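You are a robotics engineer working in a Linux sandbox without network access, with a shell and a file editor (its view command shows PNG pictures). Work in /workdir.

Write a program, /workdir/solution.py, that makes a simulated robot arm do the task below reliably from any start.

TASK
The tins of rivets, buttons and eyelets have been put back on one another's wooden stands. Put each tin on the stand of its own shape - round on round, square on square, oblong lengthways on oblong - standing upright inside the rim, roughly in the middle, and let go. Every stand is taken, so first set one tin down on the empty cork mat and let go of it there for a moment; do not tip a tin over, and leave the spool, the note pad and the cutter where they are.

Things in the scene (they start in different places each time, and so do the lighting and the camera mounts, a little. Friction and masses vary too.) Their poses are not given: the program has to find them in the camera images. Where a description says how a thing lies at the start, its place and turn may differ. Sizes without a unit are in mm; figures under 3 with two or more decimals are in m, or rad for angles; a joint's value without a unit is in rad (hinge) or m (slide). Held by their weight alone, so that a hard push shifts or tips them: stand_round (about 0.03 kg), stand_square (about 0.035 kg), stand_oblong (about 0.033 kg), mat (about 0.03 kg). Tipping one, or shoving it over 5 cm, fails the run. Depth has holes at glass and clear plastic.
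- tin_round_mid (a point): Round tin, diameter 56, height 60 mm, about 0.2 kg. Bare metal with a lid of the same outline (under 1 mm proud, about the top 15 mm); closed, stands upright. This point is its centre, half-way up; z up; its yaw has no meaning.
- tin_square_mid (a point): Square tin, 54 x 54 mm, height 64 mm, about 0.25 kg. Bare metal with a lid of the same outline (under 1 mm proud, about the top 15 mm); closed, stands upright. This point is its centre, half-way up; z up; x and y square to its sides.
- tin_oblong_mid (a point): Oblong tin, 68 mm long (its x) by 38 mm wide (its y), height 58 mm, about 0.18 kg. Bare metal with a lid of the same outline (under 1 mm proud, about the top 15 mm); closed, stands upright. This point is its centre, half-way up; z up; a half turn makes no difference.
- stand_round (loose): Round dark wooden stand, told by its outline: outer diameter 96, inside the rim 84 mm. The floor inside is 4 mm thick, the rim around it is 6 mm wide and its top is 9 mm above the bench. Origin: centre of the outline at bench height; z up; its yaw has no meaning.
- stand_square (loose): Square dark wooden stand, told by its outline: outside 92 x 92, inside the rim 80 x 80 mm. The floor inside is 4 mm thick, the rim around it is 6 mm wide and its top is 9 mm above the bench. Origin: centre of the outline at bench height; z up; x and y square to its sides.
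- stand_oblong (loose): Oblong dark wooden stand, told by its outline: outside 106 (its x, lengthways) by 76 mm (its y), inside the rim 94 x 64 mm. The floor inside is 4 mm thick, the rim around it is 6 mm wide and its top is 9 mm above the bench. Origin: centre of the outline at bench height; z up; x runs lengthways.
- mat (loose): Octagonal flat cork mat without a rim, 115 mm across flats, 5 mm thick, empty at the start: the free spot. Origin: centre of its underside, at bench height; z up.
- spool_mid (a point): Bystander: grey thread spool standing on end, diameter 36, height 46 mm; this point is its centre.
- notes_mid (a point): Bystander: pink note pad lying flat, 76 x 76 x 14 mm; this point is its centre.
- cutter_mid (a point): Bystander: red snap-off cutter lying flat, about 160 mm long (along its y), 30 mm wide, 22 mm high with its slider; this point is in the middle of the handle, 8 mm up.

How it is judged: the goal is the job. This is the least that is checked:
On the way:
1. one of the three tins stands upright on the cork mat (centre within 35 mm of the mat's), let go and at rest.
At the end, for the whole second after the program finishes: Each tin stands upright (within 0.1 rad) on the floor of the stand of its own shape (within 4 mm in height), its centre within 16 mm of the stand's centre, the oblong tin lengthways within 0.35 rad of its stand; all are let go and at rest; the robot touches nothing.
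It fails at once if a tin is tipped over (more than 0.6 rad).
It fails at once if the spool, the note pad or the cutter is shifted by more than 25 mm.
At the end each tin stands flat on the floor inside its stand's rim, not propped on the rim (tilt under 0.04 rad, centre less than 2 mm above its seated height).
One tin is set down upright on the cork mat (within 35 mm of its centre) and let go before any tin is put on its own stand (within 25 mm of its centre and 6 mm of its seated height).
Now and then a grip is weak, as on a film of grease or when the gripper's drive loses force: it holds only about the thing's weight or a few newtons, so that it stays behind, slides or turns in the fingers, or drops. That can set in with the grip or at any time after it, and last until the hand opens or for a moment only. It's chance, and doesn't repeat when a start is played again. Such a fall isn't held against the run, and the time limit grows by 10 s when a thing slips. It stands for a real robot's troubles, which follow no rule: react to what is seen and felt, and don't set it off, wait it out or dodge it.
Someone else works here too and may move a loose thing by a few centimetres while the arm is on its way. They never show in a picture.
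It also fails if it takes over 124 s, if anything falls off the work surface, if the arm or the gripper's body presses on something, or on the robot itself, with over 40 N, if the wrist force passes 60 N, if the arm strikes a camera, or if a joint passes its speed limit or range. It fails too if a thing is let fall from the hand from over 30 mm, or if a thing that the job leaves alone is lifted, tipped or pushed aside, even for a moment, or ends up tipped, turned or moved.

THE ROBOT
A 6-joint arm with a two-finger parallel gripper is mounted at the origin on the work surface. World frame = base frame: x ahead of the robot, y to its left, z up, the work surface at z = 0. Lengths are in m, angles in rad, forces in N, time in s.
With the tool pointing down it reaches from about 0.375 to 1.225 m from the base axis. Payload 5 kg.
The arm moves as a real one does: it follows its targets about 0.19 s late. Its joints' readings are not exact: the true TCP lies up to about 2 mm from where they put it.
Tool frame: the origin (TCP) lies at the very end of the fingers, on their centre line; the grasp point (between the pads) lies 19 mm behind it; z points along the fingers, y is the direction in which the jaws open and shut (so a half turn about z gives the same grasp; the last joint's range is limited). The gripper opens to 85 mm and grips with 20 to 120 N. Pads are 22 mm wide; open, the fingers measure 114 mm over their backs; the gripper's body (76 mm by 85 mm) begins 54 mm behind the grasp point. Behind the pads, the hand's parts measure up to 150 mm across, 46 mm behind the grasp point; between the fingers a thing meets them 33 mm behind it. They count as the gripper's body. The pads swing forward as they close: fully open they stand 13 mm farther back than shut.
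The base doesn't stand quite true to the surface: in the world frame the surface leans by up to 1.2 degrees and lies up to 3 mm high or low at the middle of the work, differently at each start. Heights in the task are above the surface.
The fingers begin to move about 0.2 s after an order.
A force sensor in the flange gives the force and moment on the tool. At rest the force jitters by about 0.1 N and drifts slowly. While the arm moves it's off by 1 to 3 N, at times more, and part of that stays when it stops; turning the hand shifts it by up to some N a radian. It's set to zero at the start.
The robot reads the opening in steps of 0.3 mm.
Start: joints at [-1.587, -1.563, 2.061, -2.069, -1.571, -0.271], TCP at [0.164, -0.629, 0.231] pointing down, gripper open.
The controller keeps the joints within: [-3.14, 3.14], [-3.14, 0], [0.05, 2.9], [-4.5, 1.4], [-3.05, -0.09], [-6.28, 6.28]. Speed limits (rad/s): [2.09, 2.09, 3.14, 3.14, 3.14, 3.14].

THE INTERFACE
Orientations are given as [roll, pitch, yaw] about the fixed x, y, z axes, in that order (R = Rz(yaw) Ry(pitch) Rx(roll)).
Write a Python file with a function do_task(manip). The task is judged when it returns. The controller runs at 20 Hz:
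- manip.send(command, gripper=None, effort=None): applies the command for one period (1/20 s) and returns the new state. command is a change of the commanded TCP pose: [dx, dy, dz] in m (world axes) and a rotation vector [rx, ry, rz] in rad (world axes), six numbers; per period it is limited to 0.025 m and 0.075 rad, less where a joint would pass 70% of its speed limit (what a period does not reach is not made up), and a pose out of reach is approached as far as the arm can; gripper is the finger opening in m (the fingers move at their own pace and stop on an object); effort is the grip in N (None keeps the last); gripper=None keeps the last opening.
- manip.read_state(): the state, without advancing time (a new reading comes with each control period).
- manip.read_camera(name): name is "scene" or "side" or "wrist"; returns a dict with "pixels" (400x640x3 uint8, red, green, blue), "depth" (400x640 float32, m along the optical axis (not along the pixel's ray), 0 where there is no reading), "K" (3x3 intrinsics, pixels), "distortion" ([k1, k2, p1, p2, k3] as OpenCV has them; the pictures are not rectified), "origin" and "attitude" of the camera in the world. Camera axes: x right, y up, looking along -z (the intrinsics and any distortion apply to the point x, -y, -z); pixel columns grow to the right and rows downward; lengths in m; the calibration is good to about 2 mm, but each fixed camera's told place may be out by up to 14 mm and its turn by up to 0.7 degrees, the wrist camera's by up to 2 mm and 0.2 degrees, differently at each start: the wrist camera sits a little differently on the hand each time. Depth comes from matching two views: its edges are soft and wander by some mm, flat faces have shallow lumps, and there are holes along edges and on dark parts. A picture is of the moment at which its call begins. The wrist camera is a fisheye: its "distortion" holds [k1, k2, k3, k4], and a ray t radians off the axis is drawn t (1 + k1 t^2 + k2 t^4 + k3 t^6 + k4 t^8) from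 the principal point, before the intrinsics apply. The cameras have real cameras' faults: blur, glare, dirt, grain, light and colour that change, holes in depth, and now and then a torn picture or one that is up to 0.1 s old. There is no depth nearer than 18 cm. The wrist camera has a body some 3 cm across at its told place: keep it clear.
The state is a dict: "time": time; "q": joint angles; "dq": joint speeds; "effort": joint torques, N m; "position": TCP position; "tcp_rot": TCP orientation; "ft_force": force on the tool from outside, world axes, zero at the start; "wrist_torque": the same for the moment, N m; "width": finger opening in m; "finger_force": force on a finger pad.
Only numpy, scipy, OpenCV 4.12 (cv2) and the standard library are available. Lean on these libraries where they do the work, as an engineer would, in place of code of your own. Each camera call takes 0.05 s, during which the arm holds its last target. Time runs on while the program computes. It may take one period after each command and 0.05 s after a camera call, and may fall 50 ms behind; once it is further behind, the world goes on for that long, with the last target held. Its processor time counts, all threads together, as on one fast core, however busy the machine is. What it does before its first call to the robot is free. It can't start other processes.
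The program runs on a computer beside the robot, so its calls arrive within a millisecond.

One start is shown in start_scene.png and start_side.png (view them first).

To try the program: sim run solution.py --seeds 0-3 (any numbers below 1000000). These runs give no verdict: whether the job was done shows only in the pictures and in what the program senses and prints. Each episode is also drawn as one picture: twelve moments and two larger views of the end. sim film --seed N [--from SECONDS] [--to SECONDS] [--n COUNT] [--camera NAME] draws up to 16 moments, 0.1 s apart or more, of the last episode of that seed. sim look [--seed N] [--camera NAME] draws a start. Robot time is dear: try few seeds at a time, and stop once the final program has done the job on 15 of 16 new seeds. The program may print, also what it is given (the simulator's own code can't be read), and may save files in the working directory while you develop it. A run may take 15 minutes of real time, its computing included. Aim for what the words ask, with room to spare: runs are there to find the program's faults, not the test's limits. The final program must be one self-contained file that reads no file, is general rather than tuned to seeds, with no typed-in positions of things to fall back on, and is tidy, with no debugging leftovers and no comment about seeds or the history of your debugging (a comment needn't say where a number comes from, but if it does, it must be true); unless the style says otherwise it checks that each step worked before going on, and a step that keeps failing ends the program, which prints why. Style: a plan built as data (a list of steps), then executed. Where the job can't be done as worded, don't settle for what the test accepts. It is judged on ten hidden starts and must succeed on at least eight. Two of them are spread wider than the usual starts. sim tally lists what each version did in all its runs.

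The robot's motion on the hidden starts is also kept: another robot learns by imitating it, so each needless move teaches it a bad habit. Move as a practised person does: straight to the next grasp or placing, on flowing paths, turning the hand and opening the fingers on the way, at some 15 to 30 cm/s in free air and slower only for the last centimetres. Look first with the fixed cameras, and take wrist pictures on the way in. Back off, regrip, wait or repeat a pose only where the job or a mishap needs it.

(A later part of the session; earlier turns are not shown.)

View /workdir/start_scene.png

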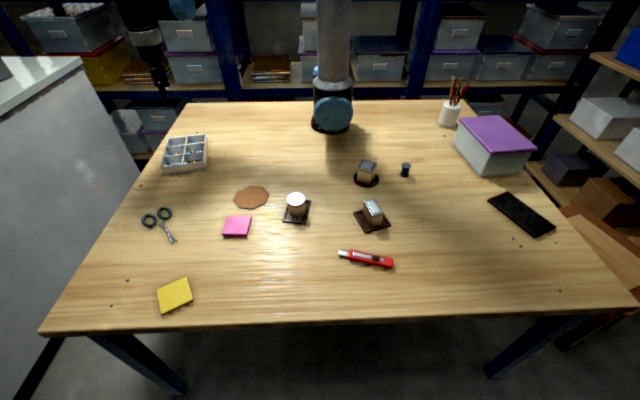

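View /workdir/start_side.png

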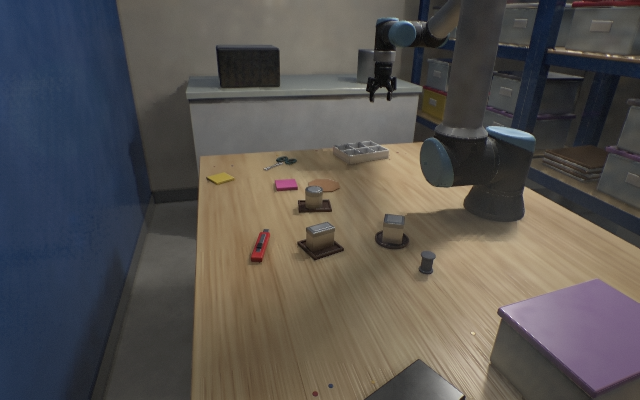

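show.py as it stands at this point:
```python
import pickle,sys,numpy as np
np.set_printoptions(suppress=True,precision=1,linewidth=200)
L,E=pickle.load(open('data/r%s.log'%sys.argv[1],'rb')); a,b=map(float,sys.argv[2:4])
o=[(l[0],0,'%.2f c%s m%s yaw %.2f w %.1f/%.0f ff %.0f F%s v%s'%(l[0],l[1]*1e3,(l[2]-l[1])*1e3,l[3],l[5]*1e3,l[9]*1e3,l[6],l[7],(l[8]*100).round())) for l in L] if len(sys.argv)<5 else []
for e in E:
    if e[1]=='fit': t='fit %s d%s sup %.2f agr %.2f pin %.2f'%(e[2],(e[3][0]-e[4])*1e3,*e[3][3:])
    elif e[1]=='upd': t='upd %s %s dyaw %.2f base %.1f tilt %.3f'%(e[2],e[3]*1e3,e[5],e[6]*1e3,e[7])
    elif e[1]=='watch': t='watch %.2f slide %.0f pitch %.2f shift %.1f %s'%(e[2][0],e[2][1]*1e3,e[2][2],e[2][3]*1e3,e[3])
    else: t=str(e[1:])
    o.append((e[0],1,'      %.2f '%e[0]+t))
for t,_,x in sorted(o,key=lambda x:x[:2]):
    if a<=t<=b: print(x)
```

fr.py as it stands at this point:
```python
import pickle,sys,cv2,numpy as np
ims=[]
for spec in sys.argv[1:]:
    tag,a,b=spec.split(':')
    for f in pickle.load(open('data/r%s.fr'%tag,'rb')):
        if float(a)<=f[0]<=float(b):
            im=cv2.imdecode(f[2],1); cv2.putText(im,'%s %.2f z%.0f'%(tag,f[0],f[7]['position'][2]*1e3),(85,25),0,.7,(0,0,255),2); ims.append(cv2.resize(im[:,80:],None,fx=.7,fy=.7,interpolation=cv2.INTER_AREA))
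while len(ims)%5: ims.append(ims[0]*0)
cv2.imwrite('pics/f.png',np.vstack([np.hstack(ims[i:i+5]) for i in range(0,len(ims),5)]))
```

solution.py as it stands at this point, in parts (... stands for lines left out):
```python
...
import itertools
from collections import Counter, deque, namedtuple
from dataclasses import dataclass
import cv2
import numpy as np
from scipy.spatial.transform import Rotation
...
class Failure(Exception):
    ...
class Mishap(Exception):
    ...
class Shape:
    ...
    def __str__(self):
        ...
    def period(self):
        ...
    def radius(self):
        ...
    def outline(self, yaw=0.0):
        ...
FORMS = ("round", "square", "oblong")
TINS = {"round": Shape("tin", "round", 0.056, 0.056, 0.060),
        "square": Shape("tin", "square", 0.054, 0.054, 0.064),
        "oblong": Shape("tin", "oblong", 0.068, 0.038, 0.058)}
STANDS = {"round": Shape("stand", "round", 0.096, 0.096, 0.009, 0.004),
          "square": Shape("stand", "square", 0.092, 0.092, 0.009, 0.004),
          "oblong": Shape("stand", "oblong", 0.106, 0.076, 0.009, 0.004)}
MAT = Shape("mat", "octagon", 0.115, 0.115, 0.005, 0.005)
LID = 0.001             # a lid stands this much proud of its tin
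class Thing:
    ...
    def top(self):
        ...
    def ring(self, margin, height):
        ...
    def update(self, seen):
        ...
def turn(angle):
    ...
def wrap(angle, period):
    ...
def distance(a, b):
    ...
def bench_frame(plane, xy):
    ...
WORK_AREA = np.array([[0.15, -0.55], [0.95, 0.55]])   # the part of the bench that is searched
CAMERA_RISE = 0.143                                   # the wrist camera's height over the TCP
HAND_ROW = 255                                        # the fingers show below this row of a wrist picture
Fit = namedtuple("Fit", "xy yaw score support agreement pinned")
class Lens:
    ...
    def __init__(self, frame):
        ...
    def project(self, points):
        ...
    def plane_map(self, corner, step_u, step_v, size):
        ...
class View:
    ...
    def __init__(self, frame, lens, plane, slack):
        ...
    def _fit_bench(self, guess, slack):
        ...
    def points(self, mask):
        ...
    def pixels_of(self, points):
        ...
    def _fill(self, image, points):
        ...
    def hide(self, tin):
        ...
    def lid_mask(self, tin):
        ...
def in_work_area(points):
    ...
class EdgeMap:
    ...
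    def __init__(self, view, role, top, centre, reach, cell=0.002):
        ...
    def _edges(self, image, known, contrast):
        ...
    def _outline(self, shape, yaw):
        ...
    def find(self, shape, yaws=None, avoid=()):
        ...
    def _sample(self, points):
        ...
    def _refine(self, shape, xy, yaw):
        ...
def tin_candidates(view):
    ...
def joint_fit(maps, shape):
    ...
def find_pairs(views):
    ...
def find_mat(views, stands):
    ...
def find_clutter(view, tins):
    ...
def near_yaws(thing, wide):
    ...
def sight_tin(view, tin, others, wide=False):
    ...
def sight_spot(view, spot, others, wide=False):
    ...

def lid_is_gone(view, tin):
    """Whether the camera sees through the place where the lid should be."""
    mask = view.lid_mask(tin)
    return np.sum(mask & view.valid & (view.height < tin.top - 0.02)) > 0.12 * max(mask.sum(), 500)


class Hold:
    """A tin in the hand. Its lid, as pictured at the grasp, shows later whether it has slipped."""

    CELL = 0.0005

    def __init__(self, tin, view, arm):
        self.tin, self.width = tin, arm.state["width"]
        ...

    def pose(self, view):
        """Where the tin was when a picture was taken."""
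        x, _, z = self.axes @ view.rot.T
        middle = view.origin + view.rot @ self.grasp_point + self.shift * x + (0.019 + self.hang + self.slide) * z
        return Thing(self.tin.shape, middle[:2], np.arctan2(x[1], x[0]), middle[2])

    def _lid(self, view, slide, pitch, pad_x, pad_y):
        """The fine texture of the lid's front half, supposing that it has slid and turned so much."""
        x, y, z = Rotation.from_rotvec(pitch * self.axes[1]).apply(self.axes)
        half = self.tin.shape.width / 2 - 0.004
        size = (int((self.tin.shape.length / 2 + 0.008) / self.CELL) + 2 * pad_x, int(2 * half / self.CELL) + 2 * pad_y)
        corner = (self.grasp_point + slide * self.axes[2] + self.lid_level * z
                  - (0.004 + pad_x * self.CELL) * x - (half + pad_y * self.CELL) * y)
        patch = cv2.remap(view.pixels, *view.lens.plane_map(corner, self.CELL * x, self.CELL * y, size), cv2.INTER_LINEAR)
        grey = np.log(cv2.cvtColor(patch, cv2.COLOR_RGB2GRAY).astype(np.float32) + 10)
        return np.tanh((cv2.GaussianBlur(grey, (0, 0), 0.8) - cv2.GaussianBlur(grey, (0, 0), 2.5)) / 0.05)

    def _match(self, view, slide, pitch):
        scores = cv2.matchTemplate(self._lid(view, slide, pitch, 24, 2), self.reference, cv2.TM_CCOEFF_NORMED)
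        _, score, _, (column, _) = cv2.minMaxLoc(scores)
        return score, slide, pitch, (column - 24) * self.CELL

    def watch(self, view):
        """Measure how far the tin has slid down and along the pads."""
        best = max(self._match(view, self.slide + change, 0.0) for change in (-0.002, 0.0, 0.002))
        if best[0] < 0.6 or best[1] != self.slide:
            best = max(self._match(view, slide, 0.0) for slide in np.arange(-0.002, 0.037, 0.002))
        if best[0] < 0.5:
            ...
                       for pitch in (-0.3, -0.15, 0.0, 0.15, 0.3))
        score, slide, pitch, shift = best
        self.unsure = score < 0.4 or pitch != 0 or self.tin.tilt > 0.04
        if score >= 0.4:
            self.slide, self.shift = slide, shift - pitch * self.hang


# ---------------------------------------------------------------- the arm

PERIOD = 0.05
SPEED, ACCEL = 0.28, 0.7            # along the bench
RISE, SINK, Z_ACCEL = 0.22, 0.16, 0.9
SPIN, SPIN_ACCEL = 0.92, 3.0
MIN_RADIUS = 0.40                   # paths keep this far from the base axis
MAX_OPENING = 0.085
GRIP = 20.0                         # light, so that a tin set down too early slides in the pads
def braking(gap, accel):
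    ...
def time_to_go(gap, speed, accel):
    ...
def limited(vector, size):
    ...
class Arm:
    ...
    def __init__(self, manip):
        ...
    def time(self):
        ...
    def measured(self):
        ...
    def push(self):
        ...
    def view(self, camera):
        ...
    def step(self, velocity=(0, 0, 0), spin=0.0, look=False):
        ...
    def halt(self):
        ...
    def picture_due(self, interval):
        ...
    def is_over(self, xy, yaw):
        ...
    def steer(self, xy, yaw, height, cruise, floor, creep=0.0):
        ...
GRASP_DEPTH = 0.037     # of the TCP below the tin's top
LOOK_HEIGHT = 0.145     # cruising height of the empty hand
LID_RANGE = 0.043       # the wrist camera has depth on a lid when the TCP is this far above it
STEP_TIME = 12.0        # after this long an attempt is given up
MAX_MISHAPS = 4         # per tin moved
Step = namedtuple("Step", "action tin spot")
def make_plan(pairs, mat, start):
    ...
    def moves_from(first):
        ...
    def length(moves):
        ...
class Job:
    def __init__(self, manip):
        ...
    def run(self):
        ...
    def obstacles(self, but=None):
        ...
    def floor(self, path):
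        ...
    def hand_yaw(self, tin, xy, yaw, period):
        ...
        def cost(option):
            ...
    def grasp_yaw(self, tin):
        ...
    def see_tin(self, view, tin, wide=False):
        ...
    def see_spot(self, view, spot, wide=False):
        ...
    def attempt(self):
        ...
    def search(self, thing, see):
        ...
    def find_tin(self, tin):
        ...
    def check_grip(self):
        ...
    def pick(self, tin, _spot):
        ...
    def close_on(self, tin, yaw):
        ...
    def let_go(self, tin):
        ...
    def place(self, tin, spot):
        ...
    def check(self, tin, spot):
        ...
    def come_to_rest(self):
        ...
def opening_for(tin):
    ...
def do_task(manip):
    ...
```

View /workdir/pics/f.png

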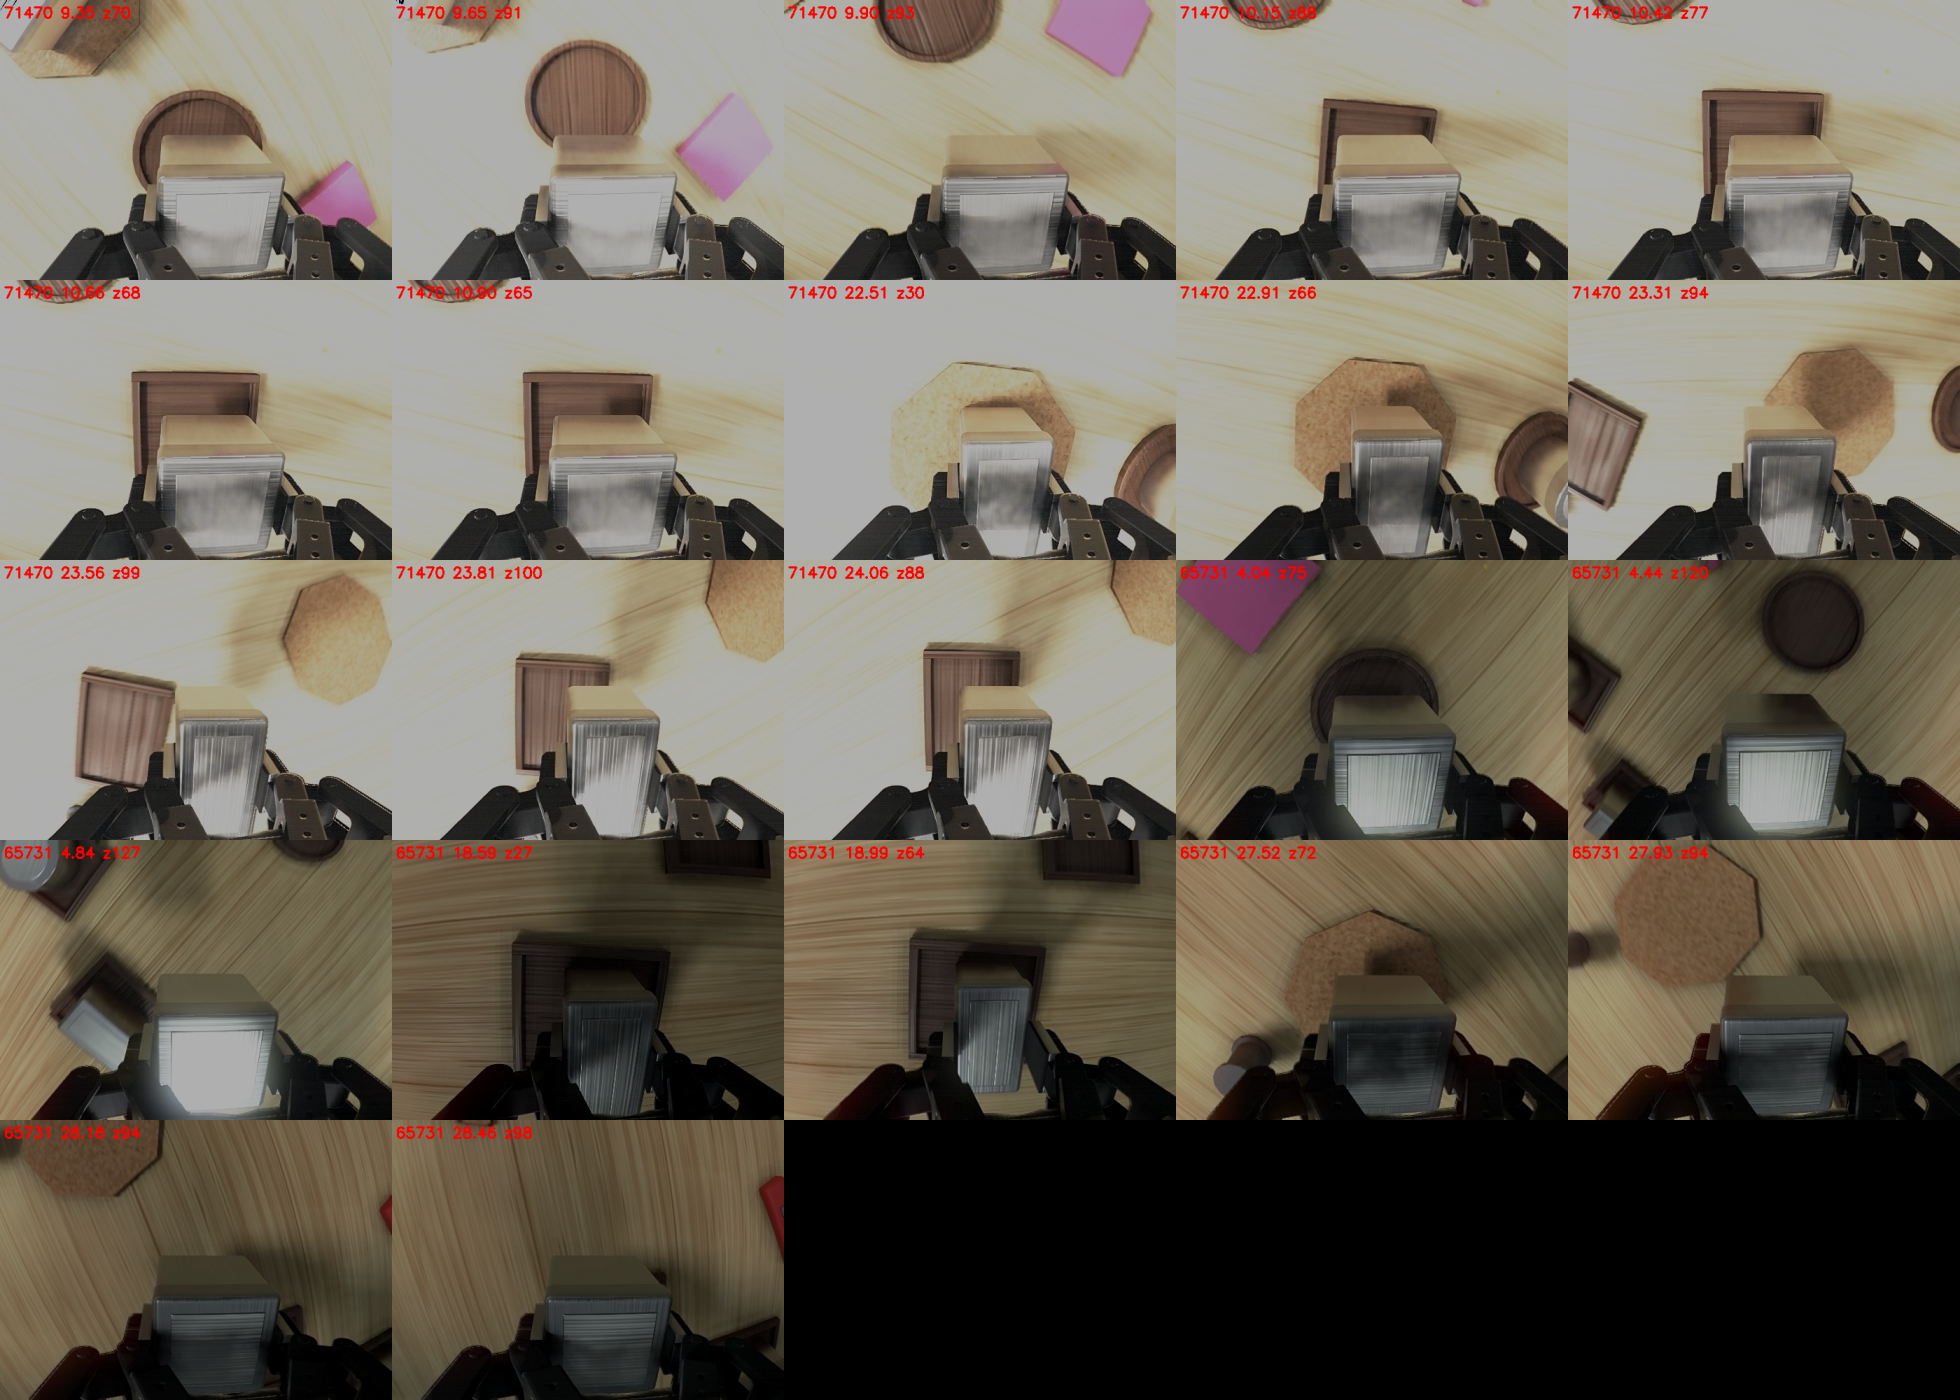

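```bash
cd /workdir; python3 - <<'E'
s=open('solution.py').read()
a=s.index("    def _lid(self, view, slide"); b=s.index("# ---------------------------------------------------------------- the arm")
s=s[:a]+'''    def _lid(self, view, slide, pitch, pad_x, pad_y):
        """The edges on the lid's front half, supposing that it has slid and turned so much.

        Reflections can swap an edge's light and dark sides, so only its direction is kept.
        """
        x, y, z = Rotation.from_rotvec(pitch * self.axes[1]).apply(self.axes)
        half = self.tin.shape.width / 2 - 0.001
        size = (int((self.tin.shape.length / 2 + 0.008) / self.CELL) + 2 * pad_x, int(2 * half / self.CELL) + 2 * pad_y)
        corner = (self.grasp_point + slide * self.axes[2] + self.lid_level * z
                  - (0.004 + pad_x * self.CELL) * x - (half + pad_y * self.CELL) * y)
        patch = cv2.remap(view.pixels, *view.lens.plane_map(corner, self.CELL * x, self.CELL * y, size), cv2.INTER_LINEAR)
        grey = cv2.GaussianBlur(np.log(cv2.cvtColor(patch, cv2.COLOR_RGB2GRAY).astype(np.float32) + 10), (0, 0), 0.7)
        dx, dy = cv2.Sobel(grey, -1, 1, 0), cv2.Sobel(grey, -1, 0, 1)
        edges = np.dstack([dx * dx - dy * dy, 2 * dx * dy]) / (dx * dx + dy * dy + C0)[..., None]
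        return edges - cv2.blur(edges, (B0, B0))

'''+s[s.index("    def _match(self"):]
s=s.replace("class Hold:","C0=0.04;B0=9\nclass Hold:")
open('solution.py','w').write(s)
E
cat > t4.py <<'E'
import pickle,glob,sys,types
import solution as S
from solution import *
L=Lens(pickle.load(open('data/pr_6763_10.f','rb')))
def mk(f):
    return types.SimpleNamespace(pixels=cv2.imdecode(f[2],1)[...,::-1].copy(),lens=L,world_rot=f[4],world_origin=f[5])
def carries(tags):
  for tag in tags:
    Lg,E=pickle.load(open('data/r%s.log'%tag,'rb')); F=pickle.load(open('data/r%s.fr'%tag,'rb'))
    for e in E:
        if e[1:3]==('done','pick'):
            i=int(np.argmin([abs(f[0]-e[0]) for f in F])); f=F[i]
            arm=types.SimpleNamespace(state=f[7],measured=[0,0,e[4]]); h=Hold(Thing(TINS[e[3].split()[0]],None,0),mk(f),arm)
            j=i+1
            while j<len(F) and abs(F[j][7]['width']-e[5])<.005: j+=1
            yield tag,e,h,F[i+1:j]
if __name__=='__main__':
 for S.C0,S.B0 in((.04,9),(.01,9),(.16,9),(.04,15),(.04,5)):
  print(S.C0,S.B0)
  for tag,e,h,fs in carries(['71470','65731']):
    o=[]
    for f in fs[:8]:
        v=mk(f); r=[h._match(v,s,0) for s in np.arange(-.002,.037,.002)]
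        b=max(r); alt=max(x for x in r if abs(x[1]-b[1])>.005)
        o.append('%2.0f:%.2f/%.2f/%.2f'%(b[1]*1e3,b[0],r[1][0],alt[0]))
    print(' ',tag,e[3][:3],*o)
E
python3 t4.py
```

```text
0.04 9
  71470 obl  0:0.72/0.72/0.27  0:0.63/0.63/0.22  0:0.50/0.50/0.22  0:0.44/0.44/0.20  0:0.41/0.41/0.19  0:0.37/0.37/0.17
  71470 squ  0:0.75/0.75/0.33  0:0.60/0.60/0.30  0:0.39/0.39/0.23 -2:0.31/0.24/0.19 -2:0.27/0.22/0.17 -2:0.29/0.22/0.17 -2:0.30/0.23/0.18 -2:0.28/0.23/0.19
  71470 rou  0:0.59/0.59/0.17  0:0.39/0.39/0.11  0:0.38/0.38/0.14  0:0.32/0.32/0.13  0:0.33/0.33/0.10  0:0.32/0.32/0.10  0:0.32/0.32/0.12
  71470 obl  2:0.39/0.26/0.24  2:0.19/0.18/0.14  6:0.15/0.11/0.12  6:0.13/0.10/0.11  6:0.15/0.09/0.12  6:0.14/0.10/0.12  6:0.14/0.09/0.12  6:0.12/0.10/0.12
  65731 squ  0:0.88/0.88/0.22  2:0.50/0.34/0.26  2:0.39/0.30/0.32  2:0.41/0.29/0.27  2:0.39/0.27/0.27  2:0.38/0.27/0.27  2:0.36/0.27/0.27  2:0.36/0.27/0.28
  65731 rou  0:0.68/0.68/0.24  0:0.63/0.63/0.22  0:0.51/0.51/0.16  0:0.46/0.46/0.14  0:0.45/0.45/0.15
  65731 obl 30:0.29/0.07/0.20 26:0.08/0.07/0.08
  65731 obl  0:0.66/0.66/0.25  0:0.58/0.58/0.21  0:0.55/0.55/0.20  0:0.55/0.55/0.17
  65731 squ  0:0.67/0.67/0.25  0:0.17/0.17/0.13 32:0.14/0.13/0.14 32:0.13/0.11/0.13 32:0.16/0.11/0.14 -2:0.15/0.13/0.15 -2:0.14/0.13/0.13 -2:0.15/0.14/0.12
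0.01 9
  71470 obl  0:0.68/0.68/0.27  0:0.57/0.57/0.22  0:0.43/0.43/0.22  0:0.36/0.36/0.17  0:0.33/0.33/0.16  0:0.29/0.29/0.15
  71470 squ  0:0.69/0.69/0.29  0:0.55/0.55/0.29  0:0.32/0.32/0.20 -2:0.26/0.18/0.18 -2:0.23/0.18/0.16 -2:0.25/0.19/0.16 -2:0.26/0.19/0.16 -2:0.24/0.19/0.16
  71470 rou  0:0.53/0.53/0.15  0:0.30/0.30/0.09  0:0.30/0.30/0.11  0:0.23/0.23/0.09  0:0.24/0.24/0.09  0:0.22/0.22/0.09  0:0.23/0.23/0.10
  71470 obl  2:0.34/0.23/0.21  0:0.15/0.15/0.13 12:0.11/0.10/0.11 30:0.11/0.09/0.11  6:0.13/0.09/0.11  6:0.12/0.09/0.12 32:0.12/0.08/0.11 30:0.12/0.08/0.10
  65731 squ  0:0.85/0.85/0.17  2:0.44/0.28/0.18  2:0.33/0.25/0.24  2:0.32/0.23/0.19  2:0.31/0.21/0.21  2:0.29/0.21/0.20  2:0.28/0.23/0.20  2:0.28/0.20/0.21
  65731 rou  0:0.69/0.69/0.20  0:0.60/0.60/0.18  0:0.45/0.45/0.13  0:0.39/0.39/0.12  0:0.38/0.38/0.13
  65731 obl 30:0.23/0.08/0.17 26:0.08/0.07/0.08
  65731 obl  0:0.61/0.61/0.23  0:0.53/0.53/0.18  0:0.49/0.49/0.18  0:0.48/0.48/0.15
  65731 squ  0:0.59/0.59/0.21  0:0.14/0.14/0.12 22:0.12/0.10/0.12 -2:0.12/0.09/0.11 -2:0.13/0.09/0.12 -2:0.14/0.10/0.11 -2:0.12/0.10/0.11 -2:0.14/0.11/0.11
0.16 9
  71470 obl  0:0.75/0.75/0.26  0:0.69/0.69/0.24  0:0.57/0.57/0.22  0:0.54/0.54/0.25  0:0.52/0.52/0.22  0:0.47/0.47/0.23
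  71470 squ  0:0.80/0.80/0.37  0:0.63/0.63/0.30  0:0.44/0.44/0.26 -2:0.33/0.31/0.20 -2:0.30/0.25/0.21 -2:0.31/0.25/0.21 -2:0.32/0.26/0.21 -2:0.29/0.25/0.22
  71470 rou  0:0.62/0.62/0.23  0:0.47/0.47/0.15  0:0.45/0.45/0.19  0:0.41/0.41/0.19  0:0.43/0.43/0.14  0:0.41/0.41/0.14  0:0.40/0.40/0.16
  71470 obl  2:0.47/0.31/0.27  2:0.30/0.22/0.20  6:0.22/0.13/0.15  8:0.17/0.11/0.15  6:0.18/0.11/0.12  6:0.17/0.11/0.12  6:0.17/0.10/0.11  6:0.16/0.10/0.12
  65731 squ  0:0.90/0.90/0.35  2:0.56/0.43/0.37  2:0.47/0.39/0.37  2:0.50/0.38/0.35  2:0.49/0.37/0.35  2:0.48/0.36/0.36  2:0.47/0.37/0.36  2:0.47/0.36/0.36
  65731 rou  0:0.69/0.69/0.29  0:0.68/0.68/0.28  0:0.60/0.60/0.23  0:0.56/0.56/0.19  0:0.54/0.54/0.19
  65731 obl 30:0.35/0.08/0.23 24:0.09/0.07/0.08
  65731 obl  0:0.70/0.70/0.26  0:0.63/0.63/0.22  0:0.59/0.59/0.21  0:0.61/0.61/0.19
  65731 squ  0:0.73/0.73/0.31  0:0.19/0.19/0.18 16:0.18/0.14/0.16 16:0.16/0.14/0.14 32:0.21/0.14/0.15 32:0.19/0.16/0.16 32:0.17/0.16/0.16  0:0.17/0.17/0.16
0.04 15
  71470 obl  0:0.78/0.78/0.42  0:0.68/0.68/0.36  0:0.54/0.54/0.34  0:0.48/0.48/0.27  0:0.44/0.44/0.28  0:0.41/0.41/0.26
  71470 squ  0:0.78/0.78/0.44  0:0.63/0.63/0.37  0:0.44/0.44/0.28 -2:0.34/0.29/0.24 -2:0.30/0.25/0.22 -2:0.32/0.27/0.22 -2:0.33/0.27/0.22 -2:0.31/0.28/0.24
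  71470 rou  0:0.61/0.61/0.26  0:0.40/0.40/0.15  0:0.39/0.39/0.18  0:0.32/0.32/0.15  0:0.35/0.35/0.16  0:0.33/0.33/0.14  0:0.33/0.33/0.15
  71470 obl  2:0.45/0.34/0.34  6:0.24/0.20/0.20  6:0.18/0.11/0.15  6:0.18/0.11/0.15  6:0.20/0.12/0.15  6:0.19/0.12/0.15  6:0.19/0.12/0.15  6:0.17/0.11/0.15
  65731 squ  0:0.91/0.91/0.31  2:0.56/0.40/0.34  2:0.47/0.37/0.39  2:0.47/0.36/0.33  2:0.46/0.36/0.35  2:0.45/0.35/0.35  2:0.45/0.35/0.36  2:0.44/0.35/0.35
  65731 rou  0:0.69/0.69/0.30  0:0.65/0.65/0.29  0:0.53/0.53/0.22  0:0.48/0.48/0.21  0:0.48/0.48/0.22
  65731 obl 28:0.34/0.08/0.27 14:0.09/0.08/0.08
  65731 obl  0:0.68/0.68/0.31  0:0.61/0.61/0.27  0:0.57/0.57/0.25  0:0.57/0.57/0.24
  65731 squ  0:0.68/0.68/0.27  0:0.19/0.19/0.12  0:0.13/0.13/0.13 16:0.13/0.12/0.12 34:0.15/0.15/0.15  0:0.16/0.16/0.14  0:0.17/0.17/0.12  0:0.17/0.17/0.13
0.04 5
  71470 obl  0:0.62/0.62/0.25  0:0.53/0.53/0.20  0:0.43/0.43/0.17  0:0.34/0.34/0.16  0:0.33/0.33/0.17  0:0.26/0.26/0.16
  71470 squ  0:0.66/0.66/0.22  0:0.54/0.54/0.17  0:0.31/0.31/0.17 -2:0.28/0.16/0.18 -2:0.24/0.14/0.17 -2:0.25/0.14/0.17 -2:0.26/0.15/0.17 -2:0.25/0.14/0.18
  71470 rou  0:0.55/0.55/0.14  0:0.38/0.38/0.09  0:0.36/0.36/0.13  0:0.31/0.31/0.11  0:0.32/0.32/0.10  0:0.31/0.31/0.11  0:0.30/0.30/0.12
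  71470 obl  2:0.33/0.17/0.14  0:0.14/0.14/0.10  6:0.12/0.10/0.11  8:0.13/0.08/0.12 10:0.14/0.08/0.12  8:0.14/0.08/0.11  8:0.13/0.08/0.11 10:0.13/0.08/0.11
  65731 squ  0:0.85/0.85/0.18  2:0.40/0.26/0.18  2:0.28/0.23/0.25  2:0.30/0.22/0.19  2:0.28/0.19/0.18  2:0.26/0.18/0.18  2:0.24/0.21/0.20  2:0.24/0.18/0.17
  65731 rou  0:0.65/0.65/0.19  0:0.59/0.59/0.17  0:0.48/0.48/0.12  0:0.42/0.42/0.11  0:0.40/0.40/0.14
  65731 obl 30:0.23/0.08/0.15 34:0.08/0.07/0.08
  65731 obl  0:0.63/0.63/0.19  0:0.56/0.56/0.18  0:0.52/0.52/0.18  0:0.51/0.51/0.19
  65731 squ  0:0.64/0.64/0.20  0:0.20/0.20/0.13 12:0.14/0.13/0.13 16:0.14/0.12/0.12 -2:0.13/0.11/0.12 -2:0.13/0.10/0.13 -2:0.13/0.11/0.12 -2:0.13/0.10/0.12
```

```bash
cd /workdir; cat > t5.py <<'E'
from t4 import *
rows=[]
for tag,e,h,fs in carries(sys.argv[1:]):
    r=[]
    for f in fs:
        if f[3] is None or len(r)>=4: continue
        im=cv2.imdecode(f[2],1); im=np.clip(im*(110/im.mean()),0,255).astype(np.uint8); d=f[3]*1e-4
        im[d==0]=im[d==0]*.5+np.array([0,0,110]); im[(d>0)&(d<.2)]=im[(d>0)&(d<.2)]*.5+np.array([0,110,0])
        for lv in (h.lid_level,h.hang+.019):
            p,_=h.tin.shape.outline(0); P=h.grasp_point+p@h.axes[:2]+lv*h.axes[2]
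            for q in L.project(P): cv2.circle(im,(int(round(q[0])),int(round(q[1]))),1,(255,255,0),-1)
        r.append(im[120:370,180:640])
    rows.append(np.hstack(r+[np.zeros((250,460,3),np.uint8)]*(4-len(r))))
cv2.imwrite('pics/a.png',np.vstack(rows))
E
python3 t5.py 71470 65731
```

View /workdir/pics/a.png

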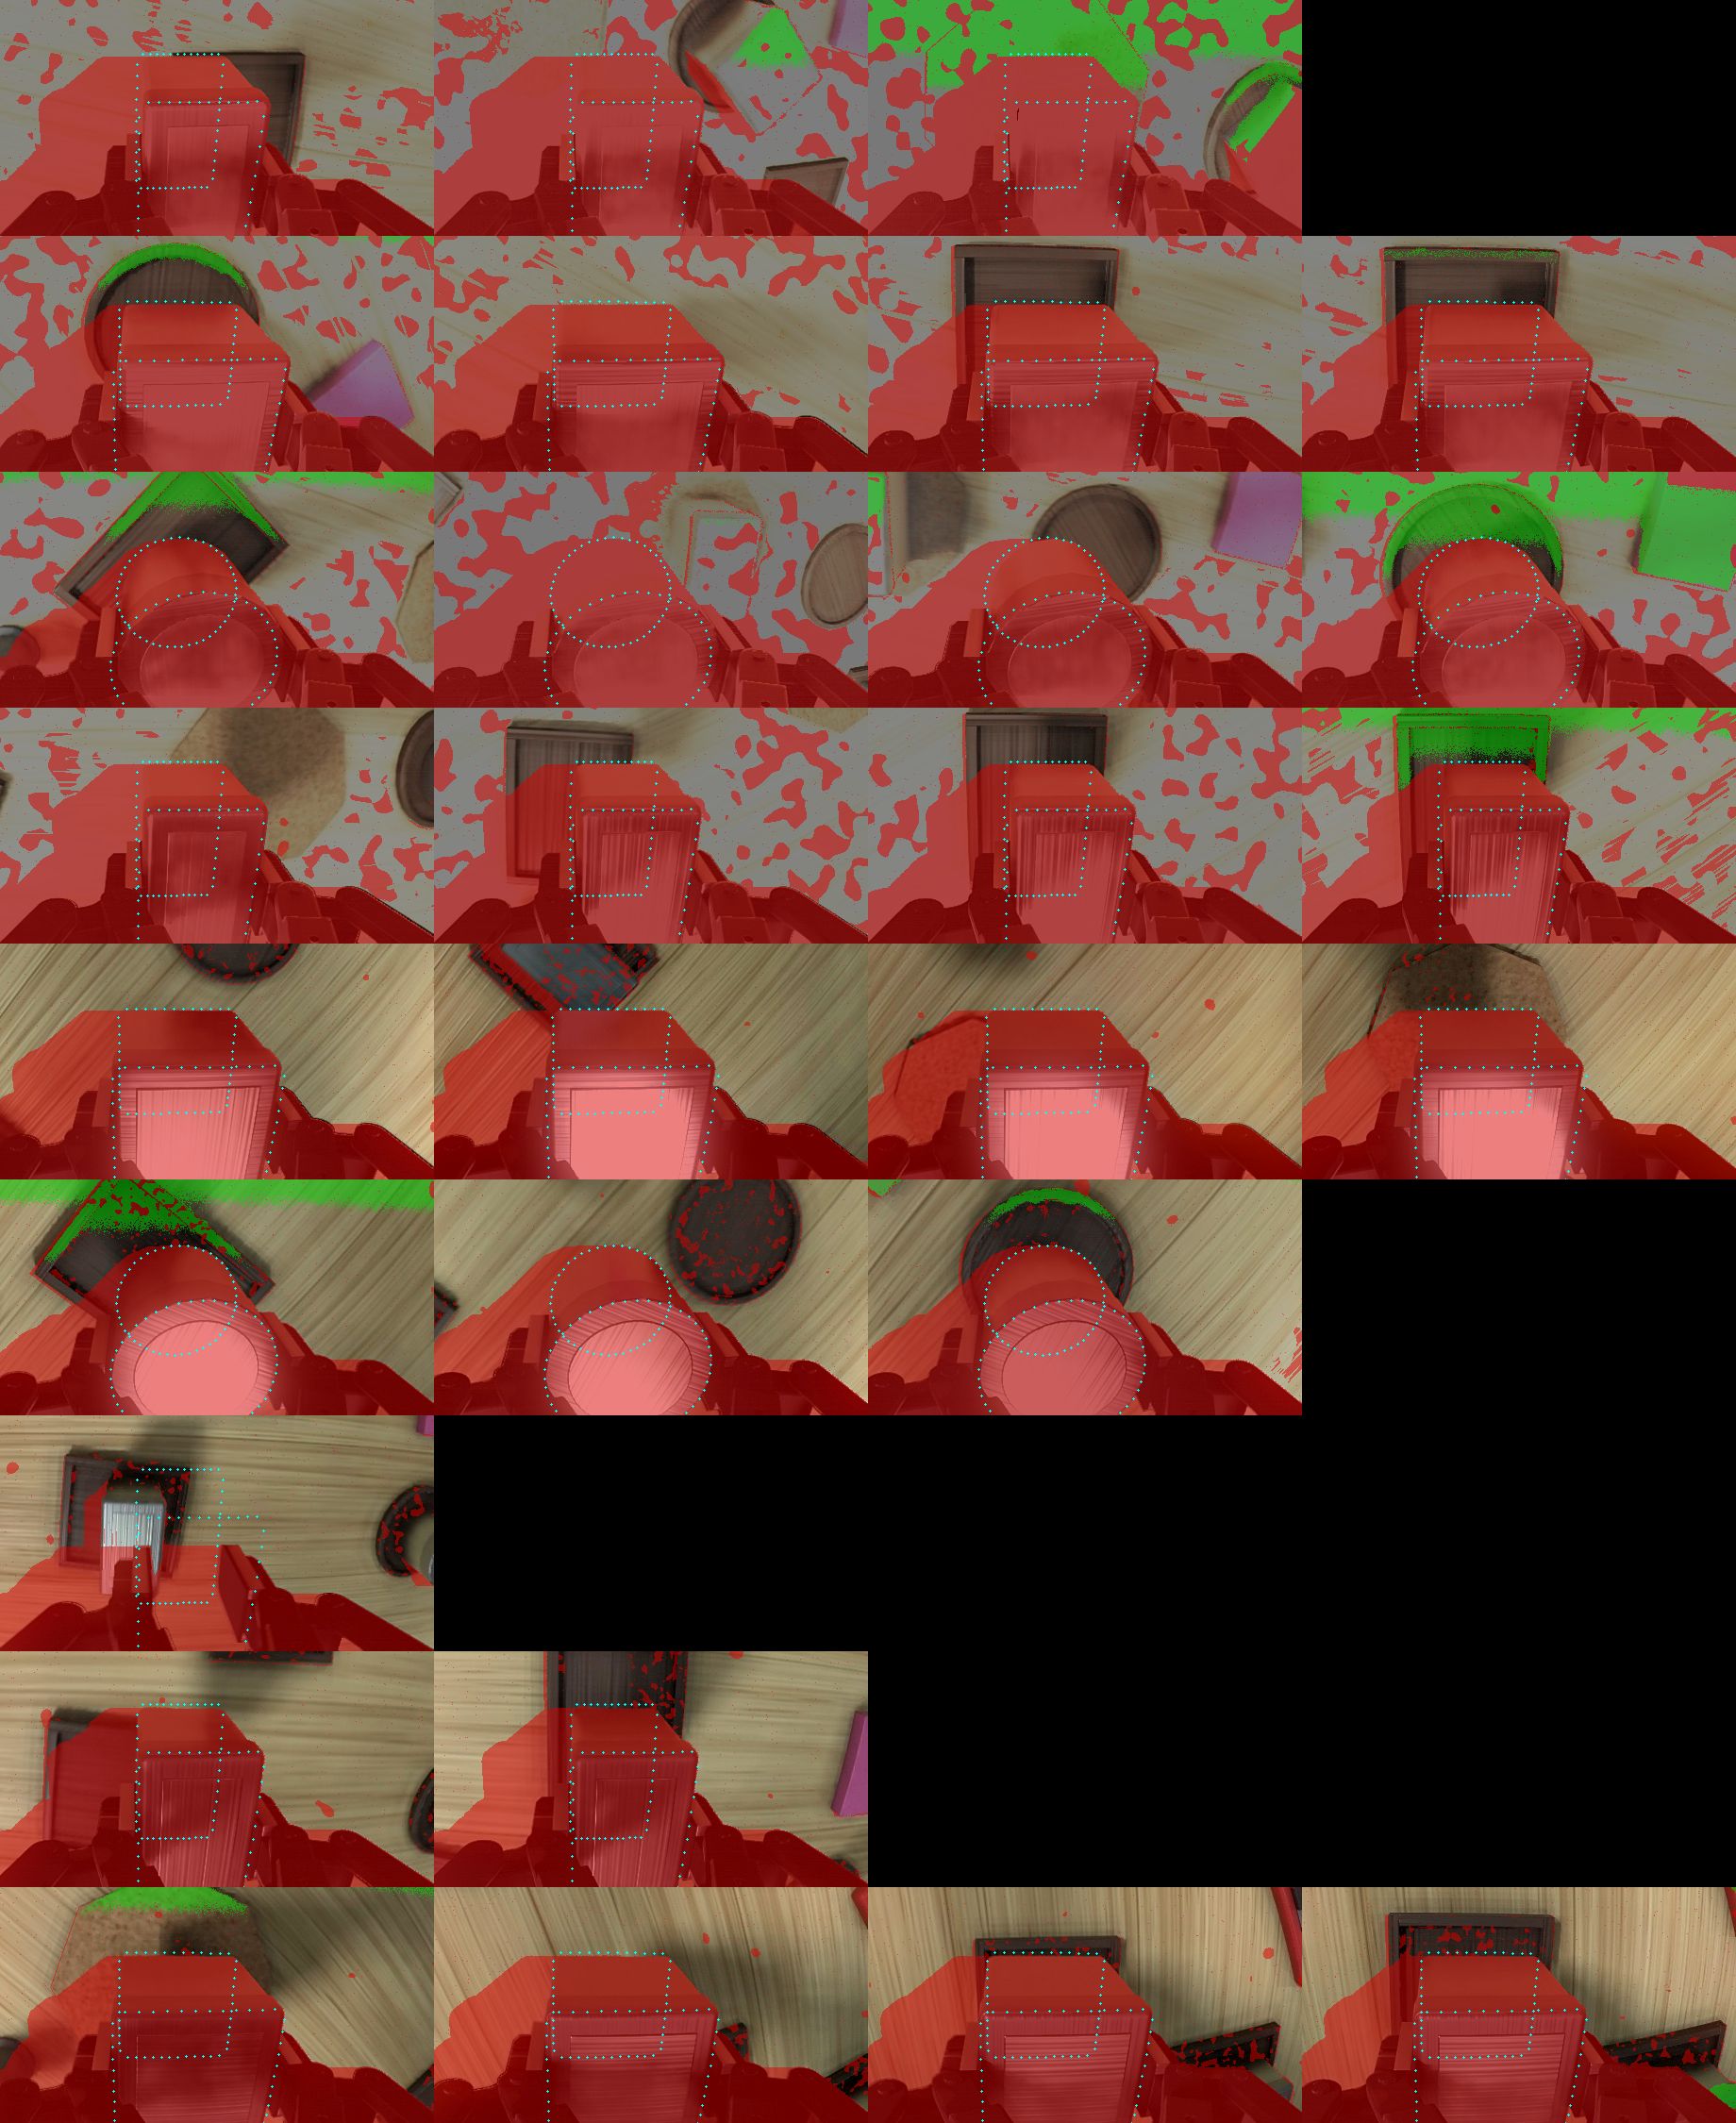

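```bash
cd /workdir; python3 - <<'E'
s=open('solution.py').read()
a=s.index("C0=0.04"); b=s.index("# ---------------------------------------------------------------- the arm")
s=s[:a]+'''class Hold:
    """A tin in the hand. Its silhouette in the wrist camera's depth shows whether it has slipped."""

    SLIPS = np.array(list(itertools.product(np.arange(-2, 37, 2), np.arange(-12, 13)))) / 1000   # down, along the pads

    def __init__(self, tin, view, arm):
        self.tin, self.width = tin, arm.state["width"]
        self.hang = arm.measured[2] - tin.base      # from the TCP down to the tin's underside
        self.slide, self.shift = 0.0, 0.0
        self.unsure = tin.tilt > 0.04               # how it hangs is not known
        tool = Rotation.from_euler("xyz", arm.state["tcp_rot"]).as_matrix()
        self.axes = tool.T @ view.world_rot         # rows: the tool's axes as the camera has them
        self.tcp = (arm.state["position"] - view.world_origin) @ view.world_rot
        points, normals = self._silhouette(-self.axes @ self.tcp)
        moves = self.SLIPS @ [[0, 0, 1], [1, 0, 0]]
        probes = moves[:, None, None] + points + np.array([-0.0008, 0.0008])[:, None, None] * normals
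        pixels = view.lens.project(self.tcp + probes.reshape(-1, 3) @ self.axes)
        self.probes = pixels.reshape(len(moves), -1, 2).astype(np.float32)   # just inside, then just outside

    def _silhouette(self, eye):
        """Points and normals, in the tool frame, on the edges where the depth shows the tin against the bench.

        These are the front of its bottom, one upright edge and that side of its lid; the other side lies
        in the depth camera's shadow.
        """
        shape = self.tin.shape
        points, normals = shape.outline()
        facing = np.sum(normals * (eye[:2] - points), axis=1) > 0
        bottom, lid = facing & (normals[:, 1] > -0.3), ~facing & (normals[:, 1] > 0.5) & (points[:, 0] > 0)
        rounding = shape.radius if shape.form == "round" else 0.004
        angles = np.linspace(0, np.pi / 2, 30)
        outward = np.c_[np.cos(angles), np.sin(angles)]
        corner = np.array([shape.length, shape.width]) / 2 - rounding + rounding * outward
        edge = np.argmax((corner[:, 1] - eye[1]) / (eye[0] - corner[:, 0]))
        top = self.hang - shape.height
        flat = np.vstack([points[bottom], np.tile(corner[edge], (12, 1)), points[lid]])
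        levels = np.r_[np.full(bottom.sum(), self.hang - 0.001), np.linspace(self.hang - 0.004, top + 0.004, 12),
                       np.full(lid.sum(), top + 0.001)]
        outward = np.vstack([normals[bottom], np.tile(outward[edge], (12, 1)), normals[lid]])
        return np.c_[flat, levels], np.c_[outward, np.zeros(len(flat))]

    def watch(self, view):
        """Measure how far the tin has slid down and along the pads."""
        depth, height = (cv2.remap(image, self.probes, None, cv2.INTER_NEAREST) for image in (view.depth, view.height))
        rays = cv2.remap(view.lens.rays, self.probes, None, cv2.INTER_NEAREST)
        below = (rays * depth[..., None] - self.tcp) @ self.axes[2] - self.hang - self.SLIPS[:, :1]
        beyond = (depth > 0) & ((below > 0.006) | (height < 0.011))
        inside, outside = np.split(beyond, 2, axis=1)
        scores = outside.mean(axis=1) - 2 * inside.mean(axis=1)
        if outside.mean(axis=1).max() < 0.6:        # the bench is too near to give depth
            return
        distances = np.linalg.norm(self.SLIPS - [self.slide, self.shift], axis=1)
        best = np.argmax(scores - 5 * np.minimum(distances, 0.01))
        self.unsure = scores[best] < 0.35 or self.tin.tilt > 0.04
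        self.slide, self.shift = self.SLIPS[best]
        self.dbg = scores[best], scores[37], outside.mean(axis=1).max()

    def pose(self, view):
        """Where the tin was when a picture was taken."""
        x, _, z = self.axes @ view.rot.T
        middle = view.origin + view.rot @ self.tcp + self.shift * x + (self.hang + self.slide) * z
        return Thing(self.tin.shape, middle[:2], np.arctan2(x[1], x[0]), middle[2])


'''+s[b:]
open('solution.py','w').write(s)
E
cat > t6.py <<'E'
from t4 import *
import time
def mv(f):
    R=f[4]*[1,-1,-1]
    return View(dict(pixels=cv2.imdecode(f[2],1)[...,::-1].copy(),depth=(f[3]*1e-4).astype(np.float32),attitude=Rotation.from_matrix(R).as_euler('xyz'),origin=f[5]),L,f[6],.012)
if __name__=='__main__':
  for tag,e,h,fs in carries(sys.argv[1:]):
    o=[]
    for f in fs:
        if f[3] is None: continue
        h.dbg=(0,0,0); v=mv(f); t=time.process_time(); h.watch(v); t=time.process_time()-t
        o.append('z%.0f %.0f,%.0f:%.2f/%.2f/%.2f |'%(f[7]['position'][2]*1e3,h.slide*1e3,h.shift*1e3,*h.dbg))
    print(' ',tag,e[3][:3],*o)
  print(t); t=time.process_time(); Hold(h.tin,v,types.SimpleNamespace(state=f[7],measured=[0,0,.02])); print(time.process_time()-t)
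E
OMP_NUM_THREADS=1 python3 t6.py 71470 65731
```

```text
  71470 obl z118 0,-1:0.40/0.03/0.87 | z111 0,2:0.20/-0.03/0.77 | z49 -2,0:0.40/0.13/0.87 |
  71470 squ z70 0,-1:0.40/0.07/0.90 | z93 0,-1:0.40/0.07/0.87 | z77 0,-1:0.40/-0.07/0.90 | z65 0,-1:0.40/-0.13/0.90 | z58 0,-1:0.40/0.00/0.90 |
  71470 rou z74 -2,1:0.33/0.22/0.96 | z120 14,3:0.56/0.07/0.85 | z114 -2,1:0.30/0.26/0.96 | z49 -2,1:0.30/0.26/0.96 |
  71470 obl z94 0,-1:0.40/0.23/0.93 | z100 -2,0:0.43/0.03/0.90 | z72 -2,0:0.43/-0.03/0.87 | z61 -2,0:0.43/0.07/0.93 | z54 -2,0:0.40/0.00/0.87 |
  65731 squ z120 0,0:0.73/0.73/0.97 | z127 -2,1:0.77/0.73/0.97 | z104 0,0:0.73/0.73/0.93 | z78 0,0:0.77/0.77/0.97 |
  65731 rou z64 0,1:0.70/0.56/0.93 | z90 0,1:0.70/0.63/1.00 | z59 0,1:0.67/0.52/1.00 |
  65731 obl z155 12,-11:-0.63/-0.80/1.00 |
  65731 obl z84 0,-1:0.77/0.00/0.97 | z66 0,-1:0.60/-0.07/0.97 |
  65731 squ z72 -2,0:0.57/0.10/0.93 | z94 -2,-1:0.60/0.23/0.93 | z102 0,-1:0.57/0.17/0.93 | z74 2,-1:0.57/0.20/0.90 | z64 0,-1:0.63/0.00/0.93 | z57 0,-1:0.67/0.07/0.93 |
0.001133776999999947
0.004162396999999984
```

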